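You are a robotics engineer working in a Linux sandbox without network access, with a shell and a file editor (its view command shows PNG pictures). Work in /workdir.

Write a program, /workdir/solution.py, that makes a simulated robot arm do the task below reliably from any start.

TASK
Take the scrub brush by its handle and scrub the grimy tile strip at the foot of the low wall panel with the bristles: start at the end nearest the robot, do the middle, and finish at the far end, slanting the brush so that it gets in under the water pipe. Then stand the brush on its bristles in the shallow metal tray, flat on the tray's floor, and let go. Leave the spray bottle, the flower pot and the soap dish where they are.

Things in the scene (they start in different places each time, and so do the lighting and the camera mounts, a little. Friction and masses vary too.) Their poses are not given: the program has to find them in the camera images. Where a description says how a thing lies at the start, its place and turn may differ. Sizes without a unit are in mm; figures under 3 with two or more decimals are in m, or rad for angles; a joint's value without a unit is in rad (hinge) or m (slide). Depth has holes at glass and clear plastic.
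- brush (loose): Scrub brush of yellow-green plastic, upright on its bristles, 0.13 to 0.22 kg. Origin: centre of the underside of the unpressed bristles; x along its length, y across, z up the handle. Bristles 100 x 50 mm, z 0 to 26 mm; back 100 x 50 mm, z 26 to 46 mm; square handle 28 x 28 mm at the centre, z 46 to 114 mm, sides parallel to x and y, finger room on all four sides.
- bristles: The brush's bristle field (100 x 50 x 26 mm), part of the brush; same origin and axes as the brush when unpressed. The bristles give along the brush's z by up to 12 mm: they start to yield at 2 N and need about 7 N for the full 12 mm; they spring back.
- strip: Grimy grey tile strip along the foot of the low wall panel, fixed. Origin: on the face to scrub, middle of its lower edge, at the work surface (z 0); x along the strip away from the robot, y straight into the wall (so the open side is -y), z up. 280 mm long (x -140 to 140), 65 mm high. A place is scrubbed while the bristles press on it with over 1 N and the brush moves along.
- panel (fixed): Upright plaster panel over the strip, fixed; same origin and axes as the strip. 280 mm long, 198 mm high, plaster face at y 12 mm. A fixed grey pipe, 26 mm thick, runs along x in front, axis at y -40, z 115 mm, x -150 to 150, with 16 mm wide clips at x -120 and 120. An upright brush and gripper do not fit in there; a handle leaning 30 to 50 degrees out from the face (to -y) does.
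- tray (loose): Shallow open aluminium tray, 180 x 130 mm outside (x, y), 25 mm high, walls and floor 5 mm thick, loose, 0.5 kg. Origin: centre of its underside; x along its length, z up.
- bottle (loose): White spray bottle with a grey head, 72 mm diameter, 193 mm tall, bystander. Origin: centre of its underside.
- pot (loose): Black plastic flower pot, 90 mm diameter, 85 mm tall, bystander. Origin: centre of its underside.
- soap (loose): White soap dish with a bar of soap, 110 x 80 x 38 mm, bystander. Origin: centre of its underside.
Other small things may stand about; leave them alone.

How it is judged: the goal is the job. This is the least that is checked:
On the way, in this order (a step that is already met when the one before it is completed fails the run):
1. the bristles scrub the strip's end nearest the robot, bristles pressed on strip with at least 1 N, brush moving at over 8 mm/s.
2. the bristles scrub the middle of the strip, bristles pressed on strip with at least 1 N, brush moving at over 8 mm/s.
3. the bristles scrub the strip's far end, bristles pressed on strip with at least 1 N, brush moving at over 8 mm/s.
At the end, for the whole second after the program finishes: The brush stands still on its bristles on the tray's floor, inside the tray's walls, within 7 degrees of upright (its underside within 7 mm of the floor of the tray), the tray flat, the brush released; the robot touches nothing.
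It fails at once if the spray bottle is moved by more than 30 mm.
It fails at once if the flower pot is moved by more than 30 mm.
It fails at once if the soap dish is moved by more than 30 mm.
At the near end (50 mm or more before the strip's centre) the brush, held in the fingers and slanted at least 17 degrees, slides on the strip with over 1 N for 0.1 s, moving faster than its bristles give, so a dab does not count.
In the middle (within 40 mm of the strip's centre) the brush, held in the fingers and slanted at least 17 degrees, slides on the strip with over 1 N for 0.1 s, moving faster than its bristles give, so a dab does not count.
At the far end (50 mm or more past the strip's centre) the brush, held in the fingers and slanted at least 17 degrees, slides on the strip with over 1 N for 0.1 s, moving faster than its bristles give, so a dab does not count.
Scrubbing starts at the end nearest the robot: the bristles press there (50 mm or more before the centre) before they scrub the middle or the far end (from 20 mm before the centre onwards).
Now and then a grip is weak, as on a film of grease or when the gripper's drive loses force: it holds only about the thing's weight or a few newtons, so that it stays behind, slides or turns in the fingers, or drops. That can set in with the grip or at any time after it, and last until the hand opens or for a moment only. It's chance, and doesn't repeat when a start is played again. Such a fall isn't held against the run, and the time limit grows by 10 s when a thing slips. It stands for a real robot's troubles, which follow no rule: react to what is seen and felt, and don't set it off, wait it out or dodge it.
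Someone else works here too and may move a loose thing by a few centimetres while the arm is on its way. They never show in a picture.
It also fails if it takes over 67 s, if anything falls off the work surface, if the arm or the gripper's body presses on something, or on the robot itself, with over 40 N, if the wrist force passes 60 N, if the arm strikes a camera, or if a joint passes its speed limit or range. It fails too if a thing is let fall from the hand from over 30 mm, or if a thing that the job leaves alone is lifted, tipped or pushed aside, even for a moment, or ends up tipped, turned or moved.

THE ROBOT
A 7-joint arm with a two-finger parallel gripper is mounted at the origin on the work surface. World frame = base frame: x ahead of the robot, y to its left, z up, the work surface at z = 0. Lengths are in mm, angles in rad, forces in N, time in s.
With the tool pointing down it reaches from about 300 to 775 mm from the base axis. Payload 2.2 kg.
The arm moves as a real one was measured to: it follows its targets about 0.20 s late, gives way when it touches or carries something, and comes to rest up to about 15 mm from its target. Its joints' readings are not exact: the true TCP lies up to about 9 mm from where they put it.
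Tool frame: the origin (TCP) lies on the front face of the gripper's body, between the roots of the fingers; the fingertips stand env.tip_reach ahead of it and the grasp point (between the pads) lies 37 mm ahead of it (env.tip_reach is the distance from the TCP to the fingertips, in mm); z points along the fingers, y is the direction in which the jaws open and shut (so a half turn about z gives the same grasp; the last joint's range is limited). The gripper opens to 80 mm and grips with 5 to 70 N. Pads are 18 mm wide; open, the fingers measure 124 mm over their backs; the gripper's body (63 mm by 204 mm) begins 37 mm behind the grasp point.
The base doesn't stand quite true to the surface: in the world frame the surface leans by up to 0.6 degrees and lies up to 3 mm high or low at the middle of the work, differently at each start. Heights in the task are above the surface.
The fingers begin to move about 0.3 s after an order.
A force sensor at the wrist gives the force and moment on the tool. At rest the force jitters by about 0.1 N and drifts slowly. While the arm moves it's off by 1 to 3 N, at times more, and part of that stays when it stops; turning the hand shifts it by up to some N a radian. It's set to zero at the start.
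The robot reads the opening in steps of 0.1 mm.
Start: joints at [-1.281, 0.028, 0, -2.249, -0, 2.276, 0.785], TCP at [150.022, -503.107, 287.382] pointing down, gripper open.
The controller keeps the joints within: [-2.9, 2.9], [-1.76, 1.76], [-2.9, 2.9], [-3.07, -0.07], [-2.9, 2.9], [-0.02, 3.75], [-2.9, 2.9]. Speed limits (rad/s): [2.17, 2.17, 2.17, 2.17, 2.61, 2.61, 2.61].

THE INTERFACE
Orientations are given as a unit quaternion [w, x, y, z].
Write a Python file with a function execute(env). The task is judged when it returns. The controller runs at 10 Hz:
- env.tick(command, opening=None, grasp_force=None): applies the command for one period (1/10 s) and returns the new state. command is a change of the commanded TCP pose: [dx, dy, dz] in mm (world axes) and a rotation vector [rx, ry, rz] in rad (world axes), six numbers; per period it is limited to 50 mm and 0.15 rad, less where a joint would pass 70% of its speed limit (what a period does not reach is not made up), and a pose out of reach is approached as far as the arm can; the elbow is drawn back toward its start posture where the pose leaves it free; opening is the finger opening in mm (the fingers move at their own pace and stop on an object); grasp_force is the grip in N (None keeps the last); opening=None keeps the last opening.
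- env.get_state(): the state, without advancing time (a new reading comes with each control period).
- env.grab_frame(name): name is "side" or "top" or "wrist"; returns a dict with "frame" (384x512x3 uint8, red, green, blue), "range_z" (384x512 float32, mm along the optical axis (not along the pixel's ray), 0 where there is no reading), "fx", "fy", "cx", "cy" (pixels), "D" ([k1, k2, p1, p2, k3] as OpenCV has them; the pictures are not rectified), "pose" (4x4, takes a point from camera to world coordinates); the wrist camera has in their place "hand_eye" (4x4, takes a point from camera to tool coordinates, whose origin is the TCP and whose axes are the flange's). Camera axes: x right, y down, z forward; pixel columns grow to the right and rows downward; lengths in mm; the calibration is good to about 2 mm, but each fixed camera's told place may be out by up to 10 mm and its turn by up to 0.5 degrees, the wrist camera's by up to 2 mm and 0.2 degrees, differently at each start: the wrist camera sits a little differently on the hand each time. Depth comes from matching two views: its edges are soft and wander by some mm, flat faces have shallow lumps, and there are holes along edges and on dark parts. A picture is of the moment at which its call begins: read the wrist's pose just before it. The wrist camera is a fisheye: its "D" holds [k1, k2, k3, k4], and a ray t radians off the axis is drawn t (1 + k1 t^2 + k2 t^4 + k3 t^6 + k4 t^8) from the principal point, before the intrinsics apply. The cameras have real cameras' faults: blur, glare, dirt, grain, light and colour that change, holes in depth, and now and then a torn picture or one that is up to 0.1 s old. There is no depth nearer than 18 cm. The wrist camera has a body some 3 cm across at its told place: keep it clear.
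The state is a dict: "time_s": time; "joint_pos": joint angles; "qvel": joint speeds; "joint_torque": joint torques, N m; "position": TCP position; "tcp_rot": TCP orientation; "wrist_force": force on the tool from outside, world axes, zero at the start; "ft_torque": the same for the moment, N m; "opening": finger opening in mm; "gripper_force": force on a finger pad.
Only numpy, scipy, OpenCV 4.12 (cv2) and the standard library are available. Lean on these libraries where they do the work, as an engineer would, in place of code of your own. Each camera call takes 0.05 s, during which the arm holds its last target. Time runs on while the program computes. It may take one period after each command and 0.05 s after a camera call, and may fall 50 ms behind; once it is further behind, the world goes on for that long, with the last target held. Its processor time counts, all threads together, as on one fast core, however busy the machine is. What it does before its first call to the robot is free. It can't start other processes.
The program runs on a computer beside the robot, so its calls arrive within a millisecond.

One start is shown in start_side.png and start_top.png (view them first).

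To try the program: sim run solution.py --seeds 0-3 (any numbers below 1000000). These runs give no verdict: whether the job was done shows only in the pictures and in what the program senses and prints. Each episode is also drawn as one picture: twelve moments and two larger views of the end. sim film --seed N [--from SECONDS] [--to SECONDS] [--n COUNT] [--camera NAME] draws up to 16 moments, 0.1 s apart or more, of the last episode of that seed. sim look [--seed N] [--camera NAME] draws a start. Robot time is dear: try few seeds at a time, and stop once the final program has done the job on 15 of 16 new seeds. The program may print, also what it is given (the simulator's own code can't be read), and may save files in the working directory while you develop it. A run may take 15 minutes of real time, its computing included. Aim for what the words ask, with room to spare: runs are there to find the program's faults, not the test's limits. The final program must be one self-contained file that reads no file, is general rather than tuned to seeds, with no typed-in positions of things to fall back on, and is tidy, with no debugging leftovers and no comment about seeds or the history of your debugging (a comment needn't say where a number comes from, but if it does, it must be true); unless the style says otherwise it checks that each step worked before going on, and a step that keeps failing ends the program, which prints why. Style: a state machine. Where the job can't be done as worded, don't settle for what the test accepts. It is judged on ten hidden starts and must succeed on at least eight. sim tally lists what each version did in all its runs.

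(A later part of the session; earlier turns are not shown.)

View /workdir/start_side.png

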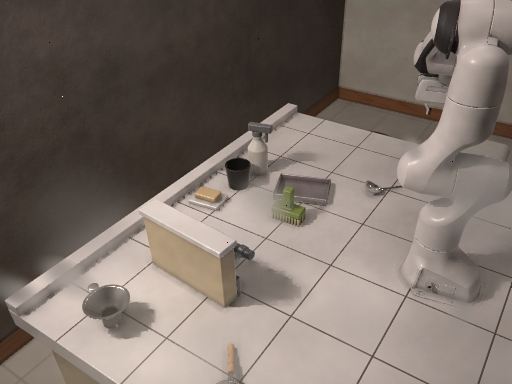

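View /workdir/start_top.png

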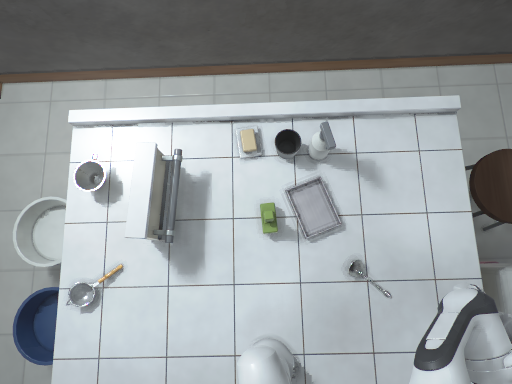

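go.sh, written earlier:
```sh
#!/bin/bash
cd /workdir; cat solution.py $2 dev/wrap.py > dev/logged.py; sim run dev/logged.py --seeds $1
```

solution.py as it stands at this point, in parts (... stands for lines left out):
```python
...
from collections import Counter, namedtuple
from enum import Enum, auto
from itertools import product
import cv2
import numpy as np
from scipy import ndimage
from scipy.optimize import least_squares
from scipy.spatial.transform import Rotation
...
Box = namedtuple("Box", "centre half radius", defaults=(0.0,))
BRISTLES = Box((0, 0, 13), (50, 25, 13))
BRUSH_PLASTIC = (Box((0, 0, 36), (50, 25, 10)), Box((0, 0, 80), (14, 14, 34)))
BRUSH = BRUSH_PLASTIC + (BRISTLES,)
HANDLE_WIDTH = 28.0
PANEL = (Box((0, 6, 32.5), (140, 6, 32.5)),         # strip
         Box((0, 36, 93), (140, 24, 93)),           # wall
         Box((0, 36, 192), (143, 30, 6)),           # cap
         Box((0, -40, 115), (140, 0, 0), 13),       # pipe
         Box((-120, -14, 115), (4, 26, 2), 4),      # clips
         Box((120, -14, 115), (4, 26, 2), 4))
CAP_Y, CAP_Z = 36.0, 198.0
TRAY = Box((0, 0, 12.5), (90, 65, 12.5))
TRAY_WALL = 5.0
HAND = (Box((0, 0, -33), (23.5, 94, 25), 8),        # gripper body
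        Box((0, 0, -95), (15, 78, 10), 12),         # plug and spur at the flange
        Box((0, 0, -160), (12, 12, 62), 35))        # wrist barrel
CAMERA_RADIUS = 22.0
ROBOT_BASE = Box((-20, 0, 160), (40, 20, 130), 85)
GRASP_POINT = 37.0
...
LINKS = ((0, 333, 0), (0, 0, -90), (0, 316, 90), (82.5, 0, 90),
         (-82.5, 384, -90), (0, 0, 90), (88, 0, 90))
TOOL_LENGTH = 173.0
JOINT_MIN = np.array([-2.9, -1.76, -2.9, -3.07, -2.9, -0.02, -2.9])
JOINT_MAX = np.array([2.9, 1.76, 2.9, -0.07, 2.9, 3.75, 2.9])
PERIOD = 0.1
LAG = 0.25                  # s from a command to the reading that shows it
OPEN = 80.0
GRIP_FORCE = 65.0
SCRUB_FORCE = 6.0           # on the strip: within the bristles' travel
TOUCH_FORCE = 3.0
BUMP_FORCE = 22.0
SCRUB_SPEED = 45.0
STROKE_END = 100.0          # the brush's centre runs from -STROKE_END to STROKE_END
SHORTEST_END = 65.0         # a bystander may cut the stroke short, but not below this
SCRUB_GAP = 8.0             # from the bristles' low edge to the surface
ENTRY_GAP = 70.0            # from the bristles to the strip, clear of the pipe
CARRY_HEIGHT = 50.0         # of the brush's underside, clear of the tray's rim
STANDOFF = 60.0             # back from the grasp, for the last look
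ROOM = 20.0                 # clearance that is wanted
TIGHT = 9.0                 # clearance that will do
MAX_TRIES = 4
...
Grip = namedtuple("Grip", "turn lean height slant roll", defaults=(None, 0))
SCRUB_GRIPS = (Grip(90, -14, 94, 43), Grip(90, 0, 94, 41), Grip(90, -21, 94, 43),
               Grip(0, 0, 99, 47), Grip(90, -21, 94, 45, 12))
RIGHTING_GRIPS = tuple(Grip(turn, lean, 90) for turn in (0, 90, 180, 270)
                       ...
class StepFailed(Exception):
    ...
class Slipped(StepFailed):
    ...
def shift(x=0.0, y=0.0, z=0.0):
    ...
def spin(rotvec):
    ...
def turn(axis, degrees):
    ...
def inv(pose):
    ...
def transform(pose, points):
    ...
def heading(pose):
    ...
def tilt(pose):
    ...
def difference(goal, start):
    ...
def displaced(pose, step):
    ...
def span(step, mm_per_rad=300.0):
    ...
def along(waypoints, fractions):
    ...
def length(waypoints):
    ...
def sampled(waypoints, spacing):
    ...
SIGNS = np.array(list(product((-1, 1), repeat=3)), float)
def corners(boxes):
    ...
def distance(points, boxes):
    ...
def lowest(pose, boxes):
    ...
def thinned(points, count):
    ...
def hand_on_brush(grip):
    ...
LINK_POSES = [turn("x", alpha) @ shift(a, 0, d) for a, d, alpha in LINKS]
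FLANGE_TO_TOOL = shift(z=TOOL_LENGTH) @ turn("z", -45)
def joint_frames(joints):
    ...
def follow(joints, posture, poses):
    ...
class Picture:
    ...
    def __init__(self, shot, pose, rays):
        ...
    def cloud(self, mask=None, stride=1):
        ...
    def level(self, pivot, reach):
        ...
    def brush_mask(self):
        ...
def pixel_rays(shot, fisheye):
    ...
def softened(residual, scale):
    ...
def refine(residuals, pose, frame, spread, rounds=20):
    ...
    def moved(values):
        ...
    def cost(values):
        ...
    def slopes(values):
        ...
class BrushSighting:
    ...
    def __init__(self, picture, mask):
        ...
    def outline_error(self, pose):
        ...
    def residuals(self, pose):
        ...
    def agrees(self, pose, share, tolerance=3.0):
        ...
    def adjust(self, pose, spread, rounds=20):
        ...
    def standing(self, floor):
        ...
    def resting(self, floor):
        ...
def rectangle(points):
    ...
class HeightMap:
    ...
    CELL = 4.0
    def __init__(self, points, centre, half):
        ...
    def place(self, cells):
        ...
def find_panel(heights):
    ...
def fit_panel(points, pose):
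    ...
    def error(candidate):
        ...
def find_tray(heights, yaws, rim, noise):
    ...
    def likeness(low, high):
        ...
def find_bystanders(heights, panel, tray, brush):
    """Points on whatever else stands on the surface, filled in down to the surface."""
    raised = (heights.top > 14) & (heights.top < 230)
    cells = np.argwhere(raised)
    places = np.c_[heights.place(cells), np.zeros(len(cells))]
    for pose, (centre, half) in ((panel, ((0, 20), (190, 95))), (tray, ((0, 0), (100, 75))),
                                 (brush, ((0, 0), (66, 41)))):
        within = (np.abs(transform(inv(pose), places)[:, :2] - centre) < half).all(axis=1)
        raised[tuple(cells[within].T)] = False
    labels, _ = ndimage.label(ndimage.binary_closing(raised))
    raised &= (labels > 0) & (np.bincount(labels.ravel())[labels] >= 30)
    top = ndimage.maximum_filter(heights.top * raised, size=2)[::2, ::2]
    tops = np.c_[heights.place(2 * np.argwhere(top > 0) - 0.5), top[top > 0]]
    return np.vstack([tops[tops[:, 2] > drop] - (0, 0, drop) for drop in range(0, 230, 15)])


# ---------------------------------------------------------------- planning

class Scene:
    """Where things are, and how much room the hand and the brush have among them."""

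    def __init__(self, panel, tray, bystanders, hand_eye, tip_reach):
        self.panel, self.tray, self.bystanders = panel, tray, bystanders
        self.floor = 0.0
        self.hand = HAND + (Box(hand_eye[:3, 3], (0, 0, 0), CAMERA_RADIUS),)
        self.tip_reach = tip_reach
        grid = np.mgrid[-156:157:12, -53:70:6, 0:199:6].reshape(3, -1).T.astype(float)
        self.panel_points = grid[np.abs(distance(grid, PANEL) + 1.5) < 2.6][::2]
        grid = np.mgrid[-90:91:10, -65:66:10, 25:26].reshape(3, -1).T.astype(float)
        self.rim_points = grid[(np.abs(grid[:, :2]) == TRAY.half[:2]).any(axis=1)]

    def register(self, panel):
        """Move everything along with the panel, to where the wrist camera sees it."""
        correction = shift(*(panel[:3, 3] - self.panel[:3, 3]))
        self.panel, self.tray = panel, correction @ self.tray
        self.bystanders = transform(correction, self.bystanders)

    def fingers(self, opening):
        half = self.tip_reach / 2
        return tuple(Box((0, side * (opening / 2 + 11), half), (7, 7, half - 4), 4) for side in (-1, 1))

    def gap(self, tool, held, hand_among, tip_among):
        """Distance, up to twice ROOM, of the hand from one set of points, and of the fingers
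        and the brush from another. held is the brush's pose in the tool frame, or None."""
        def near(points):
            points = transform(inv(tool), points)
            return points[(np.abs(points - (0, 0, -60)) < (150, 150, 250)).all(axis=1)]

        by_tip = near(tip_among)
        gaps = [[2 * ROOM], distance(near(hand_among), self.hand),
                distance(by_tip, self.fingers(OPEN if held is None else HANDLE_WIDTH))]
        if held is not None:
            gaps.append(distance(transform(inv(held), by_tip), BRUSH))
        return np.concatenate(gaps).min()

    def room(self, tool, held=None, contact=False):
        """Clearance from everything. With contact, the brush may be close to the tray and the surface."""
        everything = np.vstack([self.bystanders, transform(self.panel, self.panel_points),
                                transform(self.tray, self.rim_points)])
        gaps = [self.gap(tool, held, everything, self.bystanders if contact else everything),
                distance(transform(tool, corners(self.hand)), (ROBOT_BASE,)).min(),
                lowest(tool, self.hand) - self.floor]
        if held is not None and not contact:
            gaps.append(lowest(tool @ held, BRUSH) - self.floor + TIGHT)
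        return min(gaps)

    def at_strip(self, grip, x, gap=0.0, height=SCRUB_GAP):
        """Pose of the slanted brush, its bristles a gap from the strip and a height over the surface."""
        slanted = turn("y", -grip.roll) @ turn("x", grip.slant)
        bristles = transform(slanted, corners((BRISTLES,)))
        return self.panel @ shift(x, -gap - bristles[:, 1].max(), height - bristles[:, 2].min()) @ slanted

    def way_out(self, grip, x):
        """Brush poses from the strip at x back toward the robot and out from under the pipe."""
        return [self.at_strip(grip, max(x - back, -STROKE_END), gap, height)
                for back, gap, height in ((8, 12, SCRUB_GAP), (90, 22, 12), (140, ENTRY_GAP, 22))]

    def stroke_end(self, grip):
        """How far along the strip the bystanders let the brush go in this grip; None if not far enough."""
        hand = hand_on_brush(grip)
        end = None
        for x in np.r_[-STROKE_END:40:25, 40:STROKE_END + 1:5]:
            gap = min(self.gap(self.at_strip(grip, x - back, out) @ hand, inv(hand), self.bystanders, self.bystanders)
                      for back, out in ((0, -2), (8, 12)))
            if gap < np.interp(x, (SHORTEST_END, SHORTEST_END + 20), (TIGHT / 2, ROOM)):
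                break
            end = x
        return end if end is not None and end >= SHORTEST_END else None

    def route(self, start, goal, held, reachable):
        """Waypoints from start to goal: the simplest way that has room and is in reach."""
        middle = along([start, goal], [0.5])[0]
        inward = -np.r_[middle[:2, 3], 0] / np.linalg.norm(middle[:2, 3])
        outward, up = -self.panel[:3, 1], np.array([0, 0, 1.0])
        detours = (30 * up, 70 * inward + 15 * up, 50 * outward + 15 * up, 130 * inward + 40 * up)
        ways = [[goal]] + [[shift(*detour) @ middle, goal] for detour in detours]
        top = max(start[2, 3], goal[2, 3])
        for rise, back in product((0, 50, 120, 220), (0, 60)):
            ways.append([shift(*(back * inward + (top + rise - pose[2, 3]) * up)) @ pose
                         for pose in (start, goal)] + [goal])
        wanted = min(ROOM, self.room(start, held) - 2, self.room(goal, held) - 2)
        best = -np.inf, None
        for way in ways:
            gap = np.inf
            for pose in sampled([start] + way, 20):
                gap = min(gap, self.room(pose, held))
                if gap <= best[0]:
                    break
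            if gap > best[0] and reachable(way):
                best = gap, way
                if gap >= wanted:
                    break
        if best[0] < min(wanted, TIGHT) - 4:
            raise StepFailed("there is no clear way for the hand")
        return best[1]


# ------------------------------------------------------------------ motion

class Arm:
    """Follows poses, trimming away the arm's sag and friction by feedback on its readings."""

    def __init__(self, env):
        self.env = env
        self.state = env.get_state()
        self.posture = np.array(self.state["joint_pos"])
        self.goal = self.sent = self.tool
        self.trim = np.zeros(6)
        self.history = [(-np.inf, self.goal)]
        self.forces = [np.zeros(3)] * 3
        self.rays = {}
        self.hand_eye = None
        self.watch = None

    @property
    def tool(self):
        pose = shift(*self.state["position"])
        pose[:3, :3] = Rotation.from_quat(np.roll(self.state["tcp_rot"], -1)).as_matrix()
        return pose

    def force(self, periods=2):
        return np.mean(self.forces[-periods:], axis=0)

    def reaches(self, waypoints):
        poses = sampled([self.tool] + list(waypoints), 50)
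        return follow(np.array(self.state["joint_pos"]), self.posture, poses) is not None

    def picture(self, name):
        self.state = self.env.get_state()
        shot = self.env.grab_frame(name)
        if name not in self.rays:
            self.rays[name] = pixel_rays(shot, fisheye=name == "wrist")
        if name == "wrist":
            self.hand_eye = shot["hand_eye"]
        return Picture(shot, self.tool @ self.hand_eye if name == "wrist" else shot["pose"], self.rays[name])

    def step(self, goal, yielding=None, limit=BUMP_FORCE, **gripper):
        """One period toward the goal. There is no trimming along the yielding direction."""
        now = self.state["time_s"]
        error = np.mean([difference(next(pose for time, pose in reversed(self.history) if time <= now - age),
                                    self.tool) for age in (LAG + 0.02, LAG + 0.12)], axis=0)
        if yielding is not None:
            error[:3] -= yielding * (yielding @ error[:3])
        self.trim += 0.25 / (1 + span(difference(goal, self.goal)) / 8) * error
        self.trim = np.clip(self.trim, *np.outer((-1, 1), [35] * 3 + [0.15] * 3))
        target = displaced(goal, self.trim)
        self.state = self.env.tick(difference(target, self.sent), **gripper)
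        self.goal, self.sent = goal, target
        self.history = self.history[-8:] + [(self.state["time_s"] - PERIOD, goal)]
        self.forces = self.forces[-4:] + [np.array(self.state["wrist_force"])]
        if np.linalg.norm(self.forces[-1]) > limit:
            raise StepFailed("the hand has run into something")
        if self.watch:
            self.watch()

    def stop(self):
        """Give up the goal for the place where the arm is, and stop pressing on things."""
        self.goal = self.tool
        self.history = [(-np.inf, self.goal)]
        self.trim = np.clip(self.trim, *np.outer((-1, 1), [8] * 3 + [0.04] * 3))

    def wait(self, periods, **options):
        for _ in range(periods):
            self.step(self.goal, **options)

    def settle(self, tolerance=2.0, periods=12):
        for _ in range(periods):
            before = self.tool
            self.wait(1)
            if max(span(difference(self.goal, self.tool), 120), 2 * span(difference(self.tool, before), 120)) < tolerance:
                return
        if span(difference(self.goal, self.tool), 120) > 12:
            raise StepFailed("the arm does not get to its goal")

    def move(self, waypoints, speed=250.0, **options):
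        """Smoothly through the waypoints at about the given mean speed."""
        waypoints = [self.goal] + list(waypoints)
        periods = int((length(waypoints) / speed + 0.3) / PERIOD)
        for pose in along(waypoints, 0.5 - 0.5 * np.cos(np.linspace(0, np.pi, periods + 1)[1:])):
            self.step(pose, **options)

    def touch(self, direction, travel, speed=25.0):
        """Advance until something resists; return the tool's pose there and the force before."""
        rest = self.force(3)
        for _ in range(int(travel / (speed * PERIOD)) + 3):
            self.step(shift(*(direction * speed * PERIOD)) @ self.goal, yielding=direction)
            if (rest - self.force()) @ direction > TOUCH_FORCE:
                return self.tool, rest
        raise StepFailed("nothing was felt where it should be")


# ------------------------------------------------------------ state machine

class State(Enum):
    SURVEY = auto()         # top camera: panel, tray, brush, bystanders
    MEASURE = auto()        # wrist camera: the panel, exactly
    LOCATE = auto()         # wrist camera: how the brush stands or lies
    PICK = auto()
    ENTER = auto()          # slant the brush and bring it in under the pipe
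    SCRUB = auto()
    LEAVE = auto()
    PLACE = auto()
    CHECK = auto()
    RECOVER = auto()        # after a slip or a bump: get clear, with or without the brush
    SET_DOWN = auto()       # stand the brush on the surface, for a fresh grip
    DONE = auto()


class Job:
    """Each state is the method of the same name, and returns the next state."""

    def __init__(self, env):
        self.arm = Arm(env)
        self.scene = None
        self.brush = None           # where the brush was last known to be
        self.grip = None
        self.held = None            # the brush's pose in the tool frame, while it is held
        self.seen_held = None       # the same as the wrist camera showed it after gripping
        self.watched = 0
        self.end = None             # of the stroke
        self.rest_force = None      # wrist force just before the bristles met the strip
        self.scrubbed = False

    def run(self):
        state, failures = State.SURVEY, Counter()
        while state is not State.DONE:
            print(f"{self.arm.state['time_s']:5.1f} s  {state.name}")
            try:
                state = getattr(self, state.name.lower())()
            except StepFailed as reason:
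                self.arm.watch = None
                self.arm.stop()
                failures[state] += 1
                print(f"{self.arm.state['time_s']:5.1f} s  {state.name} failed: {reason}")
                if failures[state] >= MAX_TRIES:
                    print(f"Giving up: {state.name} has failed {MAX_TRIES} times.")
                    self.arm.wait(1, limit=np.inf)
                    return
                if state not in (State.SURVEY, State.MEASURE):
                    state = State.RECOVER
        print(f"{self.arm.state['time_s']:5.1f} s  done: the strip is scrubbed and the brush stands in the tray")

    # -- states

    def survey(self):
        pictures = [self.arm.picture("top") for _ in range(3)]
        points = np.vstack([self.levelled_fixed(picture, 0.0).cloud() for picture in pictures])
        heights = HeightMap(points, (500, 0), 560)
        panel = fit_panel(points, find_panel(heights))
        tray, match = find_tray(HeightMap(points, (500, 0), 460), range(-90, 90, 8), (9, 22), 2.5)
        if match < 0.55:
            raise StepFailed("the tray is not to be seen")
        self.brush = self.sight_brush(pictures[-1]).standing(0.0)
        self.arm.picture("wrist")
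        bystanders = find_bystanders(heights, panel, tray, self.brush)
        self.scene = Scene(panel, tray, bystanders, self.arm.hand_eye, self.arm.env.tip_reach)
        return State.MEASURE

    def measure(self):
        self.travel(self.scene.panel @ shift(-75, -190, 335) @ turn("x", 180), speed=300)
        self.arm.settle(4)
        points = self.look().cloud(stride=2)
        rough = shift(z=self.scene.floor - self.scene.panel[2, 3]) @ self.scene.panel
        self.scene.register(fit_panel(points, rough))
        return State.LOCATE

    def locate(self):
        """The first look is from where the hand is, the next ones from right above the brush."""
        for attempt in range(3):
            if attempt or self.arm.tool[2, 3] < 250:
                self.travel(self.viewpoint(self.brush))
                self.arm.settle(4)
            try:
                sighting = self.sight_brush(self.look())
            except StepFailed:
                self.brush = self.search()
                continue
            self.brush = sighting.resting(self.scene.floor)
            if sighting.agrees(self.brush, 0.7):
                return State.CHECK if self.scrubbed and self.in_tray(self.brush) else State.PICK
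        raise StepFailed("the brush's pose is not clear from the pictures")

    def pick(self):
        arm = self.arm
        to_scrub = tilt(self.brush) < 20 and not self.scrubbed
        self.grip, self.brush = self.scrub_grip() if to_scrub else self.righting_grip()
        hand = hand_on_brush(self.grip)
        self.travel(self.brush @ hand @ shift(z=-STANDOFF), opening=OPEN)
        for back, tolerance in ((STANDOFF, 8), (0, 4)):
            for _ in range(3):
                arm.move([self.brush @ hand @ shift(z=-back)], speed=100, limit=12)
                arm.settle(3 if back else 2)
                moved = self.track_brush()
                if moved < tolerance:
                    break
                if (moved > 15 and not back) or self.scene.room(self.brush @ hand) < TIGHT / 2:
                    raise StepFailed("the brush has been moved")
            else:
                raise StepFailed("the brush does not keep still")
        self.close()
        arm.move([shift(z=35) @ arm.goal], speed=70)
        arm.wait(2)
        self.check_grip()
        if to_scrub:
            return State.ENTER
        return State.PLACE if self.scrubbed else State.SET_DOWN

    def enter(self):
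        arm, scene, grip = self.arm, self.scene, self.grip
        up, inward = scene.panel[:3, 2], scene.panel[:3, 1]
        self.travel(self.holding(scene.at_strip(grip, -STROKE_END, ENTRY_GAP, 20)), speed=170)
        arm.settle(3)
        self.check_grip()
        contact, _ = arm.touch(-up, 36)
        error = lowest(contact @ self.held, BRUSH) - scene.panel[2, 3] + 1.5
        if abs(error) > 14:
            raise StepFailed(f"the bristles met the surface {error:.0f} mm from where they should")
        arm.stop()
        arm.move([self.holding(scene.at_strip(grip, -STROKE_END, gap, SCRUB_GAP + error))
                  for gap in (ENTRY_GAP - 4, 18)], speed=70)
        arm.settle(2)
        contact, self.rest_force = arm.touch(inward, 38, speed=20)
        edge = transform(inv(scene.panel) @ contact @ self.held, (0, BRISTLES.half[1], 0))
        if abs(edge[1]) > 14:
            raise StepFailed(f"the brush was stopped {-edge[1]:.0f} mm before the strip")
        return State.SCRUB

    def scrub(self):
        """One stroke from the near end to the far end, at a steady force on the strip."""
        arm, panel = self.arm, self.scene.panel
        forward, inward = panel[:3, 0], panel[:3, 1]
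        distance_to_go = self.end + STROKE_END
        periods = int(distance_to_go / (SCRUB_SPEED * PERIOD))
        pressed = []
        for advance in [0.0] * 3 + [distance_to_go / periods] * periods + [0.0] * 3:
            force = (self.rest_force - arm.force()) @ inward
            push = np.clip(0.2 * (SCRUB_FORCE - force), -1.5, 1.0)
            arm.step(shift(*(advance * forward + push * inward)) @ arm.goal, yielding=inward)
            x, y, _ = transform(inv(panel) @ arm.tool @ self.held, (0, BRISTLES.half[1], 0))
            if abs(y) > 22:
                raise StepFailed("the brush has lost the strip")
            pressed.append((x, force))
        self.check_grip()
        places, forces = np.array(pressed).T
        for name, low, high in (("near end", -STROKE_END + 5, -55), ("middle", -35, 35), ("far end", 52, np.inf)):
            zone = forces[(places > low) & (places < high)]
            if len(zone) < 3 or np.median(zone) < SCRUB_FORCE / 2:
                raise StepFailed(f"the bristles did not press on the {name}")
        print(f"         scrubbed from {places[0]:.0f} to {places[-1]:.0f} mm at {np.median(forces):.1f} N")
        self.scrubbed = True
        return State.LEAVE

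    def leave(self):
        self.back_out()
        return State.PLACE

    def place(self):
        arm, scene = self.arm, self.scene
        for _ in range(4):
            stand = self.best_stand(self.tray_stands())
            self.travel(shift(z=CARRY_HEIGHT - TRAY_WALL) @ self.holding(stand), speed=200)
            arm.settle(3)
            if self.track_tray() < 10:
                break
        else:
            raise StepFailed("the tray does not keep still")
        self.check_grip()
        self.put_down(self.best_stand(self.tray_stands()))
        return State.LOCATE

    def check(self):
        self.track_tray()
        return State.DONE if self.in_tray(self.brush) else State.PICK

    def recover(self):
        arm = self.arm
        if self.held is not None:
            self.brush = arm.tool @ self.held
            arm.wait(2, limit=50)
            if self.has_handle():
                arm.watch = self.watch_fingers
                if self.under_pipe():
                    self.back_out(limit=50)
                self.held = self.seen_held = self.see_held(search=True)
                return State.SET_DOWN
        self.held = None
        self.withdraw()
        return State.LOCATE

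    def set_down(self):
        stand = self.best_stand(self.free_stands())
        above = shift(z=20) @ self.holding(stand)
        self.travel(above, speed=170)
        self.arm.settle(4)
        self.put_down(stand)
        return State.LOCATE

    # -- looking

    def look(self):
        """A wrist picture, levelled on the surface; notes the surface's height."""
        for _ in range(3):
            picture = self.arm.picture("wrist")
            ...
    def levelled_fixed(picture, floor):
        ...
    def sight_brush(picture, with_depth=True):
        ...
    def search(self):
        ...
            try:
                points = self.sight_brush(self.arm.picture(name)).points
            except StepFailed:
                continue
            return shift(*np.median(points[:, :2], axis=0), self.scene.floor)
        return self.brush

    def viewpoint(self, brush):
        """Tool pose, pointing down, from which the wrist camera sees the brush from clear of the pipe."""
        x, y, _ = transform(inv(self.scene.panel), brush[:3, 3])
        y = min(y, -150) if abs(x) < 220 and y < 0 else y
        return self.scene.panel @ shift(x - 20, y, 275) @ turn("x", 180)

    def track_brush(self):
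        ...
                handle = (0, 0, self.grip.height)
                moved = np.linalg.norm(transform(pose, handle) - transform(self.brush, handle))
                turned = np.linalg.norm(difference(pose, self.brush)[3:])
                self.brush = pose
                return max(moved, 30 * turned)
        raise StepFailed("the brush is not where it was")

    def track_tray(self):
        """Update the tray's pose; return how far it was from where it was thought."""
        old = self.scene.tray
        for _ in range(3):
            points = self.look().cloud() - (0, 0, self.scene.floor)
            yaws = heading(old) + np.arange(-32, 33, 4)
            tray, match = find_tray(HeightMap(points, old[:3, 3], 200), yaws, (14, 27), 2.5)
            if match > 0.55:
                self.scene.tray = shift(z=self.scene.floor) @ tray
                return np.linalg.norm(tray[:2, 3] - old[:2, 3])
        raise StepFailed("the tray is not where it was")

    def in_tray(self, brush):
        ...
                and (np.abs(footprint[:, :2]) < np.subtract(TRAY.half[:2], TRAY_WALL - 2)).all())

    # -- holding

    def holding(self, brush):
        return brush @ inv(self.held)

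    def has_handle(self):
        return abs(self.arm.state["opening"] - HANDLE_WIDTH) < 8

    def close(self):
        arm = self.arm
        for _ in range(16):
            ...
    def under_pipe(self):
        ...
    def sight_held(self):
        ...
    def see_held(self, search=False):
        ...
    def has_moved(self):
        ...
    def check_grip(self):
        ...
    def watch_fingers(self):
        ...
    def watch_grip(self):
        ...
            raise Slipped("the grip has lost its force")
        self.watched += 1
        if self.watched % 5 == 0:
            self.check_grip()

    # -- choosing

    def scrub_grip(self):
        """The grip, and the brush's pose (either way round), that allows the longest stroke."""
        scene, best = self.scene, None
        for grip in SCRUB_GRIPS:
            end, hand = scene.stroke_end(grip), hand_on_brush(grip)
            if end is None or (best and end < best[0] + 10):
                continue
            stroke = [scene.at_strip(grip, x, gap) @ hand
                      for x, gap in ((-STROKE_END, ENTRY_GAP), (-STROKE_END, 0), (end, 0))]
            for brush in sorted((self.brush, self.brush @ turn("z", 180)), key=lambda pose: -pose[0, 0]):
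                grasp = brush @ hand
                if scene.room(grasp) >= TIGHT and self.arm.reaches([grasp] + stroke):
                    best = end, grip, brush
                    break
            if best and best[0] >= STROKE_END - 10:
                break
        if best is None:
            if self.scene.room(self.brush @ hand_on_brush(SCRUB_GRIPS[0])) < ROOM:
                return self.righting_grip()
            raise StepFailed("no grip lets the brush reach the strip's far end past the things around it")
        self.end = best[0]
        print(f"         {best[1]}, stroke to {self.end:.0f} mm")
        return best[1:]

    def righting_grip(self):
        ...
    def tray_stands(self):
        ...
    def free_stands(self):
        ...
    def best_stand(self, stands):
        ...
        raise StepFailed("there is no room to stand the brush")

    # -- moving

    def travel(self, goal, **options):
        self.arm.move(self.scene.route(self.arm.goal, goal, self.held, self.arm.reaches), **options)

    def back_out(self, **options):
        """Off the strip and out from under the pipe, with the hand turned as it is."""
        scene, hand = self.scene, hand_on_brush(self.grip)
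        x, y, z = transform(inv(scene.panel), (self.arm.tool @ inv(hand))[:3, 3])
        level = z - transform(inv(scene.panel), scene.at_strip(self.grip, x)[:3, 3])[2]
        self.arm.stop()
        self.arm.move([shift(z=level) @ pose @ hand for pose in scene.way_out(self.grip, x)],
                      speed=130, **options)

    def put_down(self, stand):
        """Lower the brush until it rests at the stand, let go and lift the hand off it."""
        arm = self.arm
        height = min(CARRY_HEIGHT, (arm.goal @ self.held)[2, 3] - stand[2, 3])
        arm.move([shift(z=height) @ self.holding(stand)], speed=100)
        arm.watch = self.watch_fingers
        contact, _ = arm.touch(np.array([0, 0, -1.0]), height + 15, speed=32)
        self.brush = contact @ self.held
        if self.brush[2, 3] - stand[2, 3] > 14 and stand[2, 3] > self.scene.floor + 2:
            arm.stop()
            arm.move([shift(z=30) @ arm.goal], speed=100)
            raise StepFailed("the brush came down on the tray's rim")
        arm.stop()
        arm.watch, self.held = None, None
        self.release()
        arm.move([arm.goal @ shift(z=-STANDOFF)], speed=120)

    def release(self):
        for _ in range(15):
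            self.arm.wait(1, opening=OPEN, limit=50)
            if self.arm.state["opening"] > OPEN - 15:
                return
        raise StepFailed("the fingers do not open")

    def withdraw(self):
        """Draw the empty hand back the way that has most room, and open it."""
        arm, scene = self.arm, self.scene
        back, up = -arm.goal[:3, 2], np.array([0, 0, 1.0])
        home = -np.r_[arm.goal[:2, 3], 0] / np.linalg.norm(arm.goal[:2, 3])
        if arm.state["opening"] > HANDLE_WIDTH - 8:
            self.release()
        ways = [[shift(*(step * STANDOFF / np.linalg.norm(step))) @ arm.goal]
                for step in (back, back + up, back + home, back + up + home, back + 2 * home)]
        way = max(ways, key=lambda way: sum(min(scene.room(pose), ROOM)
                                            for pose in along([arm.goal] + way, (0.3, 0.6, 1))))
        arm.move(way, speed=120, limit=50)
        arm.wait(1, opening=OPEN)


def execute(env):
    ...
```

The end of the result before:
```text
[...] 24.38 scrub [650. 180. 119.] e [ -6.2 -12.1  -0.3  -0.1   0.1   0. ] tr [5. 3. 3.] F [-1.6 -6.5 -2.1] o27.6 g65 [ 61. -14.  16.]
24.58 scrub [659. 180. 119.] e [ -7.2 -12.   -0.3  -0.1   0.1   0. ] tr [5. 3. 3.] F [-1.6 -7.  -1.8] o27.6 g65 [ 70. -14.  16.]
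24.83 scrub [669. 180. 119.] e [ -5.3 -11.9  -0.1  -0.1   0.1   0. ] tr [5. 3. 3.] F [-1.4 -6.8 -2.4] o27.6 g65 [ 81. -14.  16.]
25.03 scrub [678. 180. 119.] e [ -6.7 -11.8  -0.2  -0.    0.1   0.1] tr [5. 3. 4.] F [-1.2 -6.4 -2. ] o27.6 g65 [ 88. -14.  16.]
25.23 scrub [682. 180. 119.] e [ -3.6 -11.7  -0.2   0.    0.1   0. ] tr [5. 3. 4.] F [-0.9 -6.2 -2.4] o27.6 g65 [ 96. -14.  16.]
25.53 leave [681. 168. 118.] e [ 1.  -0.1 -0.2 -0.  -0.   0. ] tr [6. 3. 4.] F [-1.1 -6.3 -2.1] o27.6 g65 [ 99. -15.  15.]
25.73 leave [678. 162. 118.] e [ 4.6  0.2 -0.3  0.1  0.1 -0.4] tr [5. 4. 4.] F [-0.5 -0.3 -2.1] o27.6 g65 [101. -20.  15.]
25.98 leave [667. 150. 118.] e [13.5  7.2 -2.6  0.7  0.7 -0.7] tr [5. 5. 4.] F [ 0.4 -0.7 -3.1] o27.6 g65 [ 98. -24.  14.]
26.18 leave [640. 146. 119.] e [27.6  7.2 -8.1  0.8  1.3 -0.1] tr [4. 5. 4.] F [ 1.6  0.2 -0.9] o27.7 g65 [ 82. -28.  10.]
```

```bash
cd /workdir; python3 - <<'E'
exec(open('dev/ed.py').read())
between('    def register(self, panel)','    def fingers(','''    def move_all(self, offset):
        correction = shift(*offset)
        self.panel, self.tray = correction @ self.panel, correction @ self.tray
        self.bystanders = transform(correction, self.bystanders)

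    @property
    def floor(self):
        """The surface's height in the arm's readings, as last measured near the hand."""
        return self.panel[2, 3]

    @floor.setter
    def floor(self, height):
        self.move_all((0, 0, height - self.floor))

    def register(self, panel):
        """Move everything along with the panel, to where the wrist camera sees it."""
        self.move_all(panel[:3, 3] - self.panel[:3, 3])
        self.panel = panel

''')
rep("        self.floor = 0.0\n","")
between('    def settle(self','    def move(self','''    def settle(self, tolerance):
        """Wait until the arm is near its goal and still enough for a picture."""
        for _ in range(12):
            before = self.tool
            self.wait(1)
            if span(difference(self.goal, self.tool), 100) < tolerance and span(difference(self.tool, before), 150) < 2:
                return
        if span(difference(self.goal, self.tool), 100) > 12:
            raise StepFailed("the arm does not get to its goal")

''')
between('    def measure(self)','    def scrub(self)','''    def measure(self):
        self.travel(self.scene.panel @ shift(-75, -190, 335) @ turn("x", 180), speed=300)
        self.arm.settle(10)
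        points = self.look().cloud(stride=2)
        self.scene.register(fit_panel(points, self.scene.panel))
        return State.LOCATE

    def locate(self):
        """The first look is from where the hand is, if that is high enough; the next from above the brush."""
        for attempt in range(3):
            if attempt or self.arm.tool[2, 3] < 250:
                self.travel(self.viewpoint(keep_turn=not attempt))
                self.arm.settle(10)
            try:
                sighting = self.sight_brush(self.look())
            except StepFailed:
                self.brush = self.search()
                continue
            self.brush = sighting.resting(self.scene.floor)
            if sighting.agrees(self.brush, 0.7):
                return State.CHECK if self.scrubbed else State.PICK
        raise StepFailed("the brush's pose is not clear from the pictures")

    def pick(self):
        arm = self.arm
        self.grip, self.brush = self.choose_grip()
        hand = hand_on_brush(self.grip)
        self.travel(self.brush @ hand @ shift(z=-STANDOFF), opening=OPEN)
        arm.settle(7)
        for _ in range(3):
            if self.track_brush() < 12:
                break
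            self.travel(self.brush @ hand @ shift(z=-STANDOFF))
            arm.settle(7)
        for _ in range(3):
            if self.scene.room(self.brush @ hand) < TIGHT / 2:
                raise StepFailed("the brush has been moved to where this grip has no room")
            arm.move([self.brush @ hand], speed=110, limit=12)
            arm.settle(3.5)
            moved = self.track_brush()
            if moved > 15:
                raise StepFailed("the brush has been moved")
            if span(difference(self.brush @ hand, arm.tool), 40) < 5:
                break
        self.close()
        arm.move([shift(z=32) @ arm.goal], speed=80)
        if self.scrubbed:
            return State.PLACE
        return State.ENTER if self.grip in SCRUB_GRIPS else State.SET_DOWN

    def enter(self):
        """Feel for the surface, to get the height right, and then for the strip."""
        arm, scene, grip = self.arm, self.scene, self.grip
        up, inward = scene.panel[:3, 2], scene.panel[:3, 1]
        self.travel(self.holding(scene.at_strip(grip, -STROKE_END, ENTRY_GAP, 17)), speed=190)
        arm.settle(6)
        self.check_grip()
        contact, _ = arm.touch(-up, 40)
        floor = lowest(contact @ self.held, BRUSH) + 1.5
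        if abs(floor - scene.floor) > 18:
            raise StepFailed(f"the bristles met the surface {floor - scene.floor:.0f} mm from where they should")
        scene.floor = floor
        arm.stop()
        arm.move([self.holding(scene.at_strip(grip, -STROKE_END, gap, height))
                  for gap, height in ((ENTRY_GAP - 4, SCRUB_GAP + 3), (13, SCRUB_GAP))], speed=80)
        arm.settle(4.5)
        contact, self.rest_force = arm.touch(inward, 33, speed=25)
        if abs(self.strip_gap(contact)) > 12:
            raise StepFailed(f"the brush was stopped {self.strip_gap(contact):.0f} mm before the strip")
        return State.SCRUB

''')
rep('''        pressed = []
''','''        first_gap, pressed = self.strip_gap(arm.tool), []
''')
between('            x, y, _ = transform(inv(panel) @ arm.tool','        self.check_grip()\n        places','''            if abs(self.strip_gap(arm.tool) - first_gap + 2) > 13:
                raise StepFailed("the brush has lost the strip")
            pressed.append(((inv(panel) @ arm.tool @ self.held)[0, 3], force))
''')
rep("def touch(self, direction, travel, speed=25.0)","def touch(self, direction, travel, speed=35.0)")
rep("height + 15, speed=32)","height + 15)")
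rep('''            self.travel(shift(z=CARRY_HEIGHT - TRAY_WALL) @ self.holding(stand), speed=200)
            arm.settle(3)
            if self.track_tray() < 10:''','''            self.travel(shift(z=CARRY_HEIGHT - TRAY_WALL) @ self.holding(stand), speed=220)
            arm.settle(8)
            if self.track_tray() < 18:''')
rep('''        arm, scene = self.arm, self.scene
        for _ in range(4):
            stand''','''        arm = self.arm
        for _ in range(4):
            stand''')
between('    def set_down(self)','    # -- looking','''    def set_down(self):
        stand = self.best_stand(self.free_stands())
        self.travel(shift(z=18) @ self.holding(stand), speed=190)
        self.arm.settle(7)
        self.put_down(stand)
        return State.PICK

''')
between('    def viewpoint(self','    def track_tray','''    def viewpoint(self, keep_turn):
        """Tool pose, pointing down, from which the wrist camera sees the brush from clear of the pipe."""
        panel = self.scene.panel
        x, y, _ = transform(inv(panel), self.brush[:3, 3])
        y = min(y, -150) if abs(x) < 220 and y < 0 else y
        yaw = heading(inv(panel) @ self.arm.goal) if keep_turn else 0
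        return panel @ shift(x, y, 265) @ turn("z", yaw) @ shift(x=-10) @ turn("x", 180)

    def track_brush(self):
        """Update the pose of the resting brush from close by; return how far its handle was out."""
        for _ in range(3):
            sighting = self.sight_brush(self.arm.picture("wrist"), with_depth=False)
            pose = sighting.adjust(self.brush, (50, 50, 3, 1, 1, 30), 40)[0]
            if sighting.agrees(pose, 0.45):
                handle = (0, 0, self.grip.height)
                moved = np.linalg.norm(transform(pose, handle) - transform(self.brush, handle))
                self.brush = pose
                return moved
        raise StepFailed("the brush is not where it was")

''')
rep('''    def has_handle(self):''','''    def strip_gap(self, tool):
        """From the held brush's bristles, unpressed, to the strip's face."""
        return -transform(inv(self.scene.panel) @ tool @ self.held, (0, BRISTLES.half[1], 0))[1]

    def has_handle(self):''')
rep('''    def scrub_grip(self):
        """The grip, and the brush's pose (either way round), that allows the longest stroke."""
''','''    def choose_grip(self):
        """A grip, and the brush's pose (either way round) to which it refers."""
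        return self.scrub_grip() if tilt(self.brush) < 15 and not self.scrubbed else self.righting_grip()

    def scrub_grip(self):
        """The grip that allows the longest stroke, or one to move the brush to where there is room."""
''')
between('    def back_out(self','    def put_down','''    def back_out(self, **options):
        """Off the strip and out from under the pipe."""
        hand = hand_on_brush(self.grip)
        x = (inv(self.scene.panel) @ self.arm.tool @ self.held)[0, 3]
        self.arm.stop()
        self.arm.move([pose @ hand for pose in self.scene.way_out(self.grip, x)], speed=140, **options)

''')
rep('''        self.brush = contact @ self.held
        if self.brush[2, 3] - stand[2, 3] > 14 and stand[2, 3] > self.scene.floor + 2:
''','''        if (contact @ self.held)[2, 3] - stand[2, 3] > 14 and stand[2, 3] > self.scene.floor + 2:
''')
rep('''        arm.watch, self.held = None, None
''','''        self.brush, self.held, arm.watch = stand, None, None
''')
rep('OPEN - 15:','OPEN - 28:')
save()
E
dev/go.sh 20-23
```

```text
seed 20: ran (36.74 s, 0.79 s of it while the program computed)
  peaks (forces smoothed over 0.04 s; joint_speed as a share of its limit): {'wrist_N': 7.65, 'joint_speed': 0.52}; upsets: ['brush was moved 26 mm at 5.4 s']
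  printed:
      0.0 s  SURVEY
      0.6 s  MEASURE
      3.8 s  LOCATE
      3.9 s  PICK
             Grip(turn=90, lean=-14, height=94, slant=43, roll=0), stroke to 100 mm
     12.5 s  ENTER
     19.8 s  SCRUB
             scrubbed from -100 to 98 mm at 6.3 N
     25.3 s  LEAVE
     26.9 s  PLACE
     34.0 s  LOCATE
     35.2 s  CHECK
     35.2 s  done: the strip is scrubbed and the brush stands in the tray
    saved 2
    brush in tray [ 6.1 -4.5  4.9] -1 0.0
seed 21: ran (67.49 s, 0.94 s of it while the program computed)
  peaks (forces smoothed over 0.04 s; joint_speed as a share of its limit): {'wrist_N': 7.45, 'joint_speed': 0.7}
  printed:
      0.0 s  SURVEY
      0.6 s  MEASURE
      3.9 s  LOCATE
      4.0 s  PICK
     10.4 s  SET_DOWN
     14.5 s  PICK
             Grip(turn=90, lean=-21, height=94, slant=45, roll=12), stroke to 65 mm
     20.1 s  ENTER
     23.7 s  ENTER failed: nothing was felt where it should be
     23.7 s  RECOVER
     23.9 s  SET_DOWN
     29.1 s  PICK
             Grip(turn=90, lean=-21, height=94, slant=45, roll=12), stroke to 65 mm
     33.5 s  ENTER
     40.0 s  SCRUB
             scrubbed from -99 to 63 mm at 6.2 N
     44.6 s  LEAVE
     46.4 s  PLACE
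     49.0 s  PLACE failed: the tray is not where it was
     49.0 s  RECOVER
     49.2 s  SET_DOWN
     53.6 s  PICK
     59.0 s  PLACE
     65.0 s  LOCATE
     65.8 s  CHECK
     65.9 s  done: the strip is scrubbed and the brush stands in the tray
    saved 4
    brush in tray [ 8.2 -1.   5. ] 1 0.0
seed 22: ran (51.25 s, 0.85 s of it while the program computed)
  peaks (forces smoothed over 0.04 s; joint_speed as a share of its limit): {'wrist_N': 7.7, 'joint_speed': 0.7}
  printed:
      0.0 s  SURVEY
      0.6 s  MEASURE
      3.8 s  LOCATE
      3.9 s  PICK
             Grip(turn=90, lean=-14, height=94, slant=43, roll=0), stroke to 100 mm
     10.8 s  ENTER
     14.4 s  ENTER failed: nothing was felt where it should be
     14.4 s  RECOVER
     14.6 s  SET_DOWN
     18.3 s  SET_DOWN failed: nothing was felt where it should be
     18.3 s  RECOVER
     18.5 s  SET_DOWN
     22.4 s  PICK
             Grip(turn=90, lean=-14, height=94, slant=43, roll=0), stroke to 100 mm
     27.4 s  ENTER
     34.0 s  SCRUB
             scrubbed from -100 to 97 mm at 6.3 N
     39.6 s  LEAVE
     41.2 s  PLACE
     48.4 s  LOCATE
     49.5 s  CHECK
     49.7 s  done: the strip is scrubbed and the brush stands in the tray
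    saved 3
    brush in tray [7.3 3.3 5.2] 0 1.9
seed 23: ran (27.79 s, 0.84 s of it while the program computed)
  peaks (forces smoothed over 0.04 s; joint_speed as a share of its limit): {'wrist_N': 2.71, 'joint_speed': 0.63}; upsets: ['brush was moved 27 mm at 4.8 s']
  printed:
      0.0 s  SURVEY
      0.7 s  MEASURE
      4.0 s  LOCATE
      5.6 s  PICK
             Grip(turn=90, lean=-14, height=94, slant=43, roll=0), stroke to 100 mm
     11.9 s  ENTER
     15.3 s  ENTER failed: nothing was felt where it should be
     15.3 s  RECOVER
     15.5 s  SET_DOWN
     18.9 s  SET_DOWN failed: nothing was felt where it should be
     18.9 s  RECOVER
     19.1 s  SET_DOWN
     21.4 s  SET_DOWN failed: nothing was felt where it should be
     21.4 s  RECOVER
     21.6 s  SET_DOWN
     23.9 s  SET_DOWN failed: nothing was felt where it should be
     23.9 s  RECOVER
     24.1 s  SET_DOWN
     26.4 s  SET_DOWN failed: nothing was felt where it should be
    Giving up: SET_DOWN has failed 4 times.
    saved 1
    brush in tray [-43.3 384.4  -7.2] 4 0.8
seed 20 drawn, picture: /workdir/pics/film_17_20.png
seed 21 drawn, picture: /workdir/pics/film_17_21.png
seed 22 drawn, picture: /workdir/pics/film_17_22.png
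seed 23 drawn, picture: /workdir/pics/film_17_23.png
4 run
```

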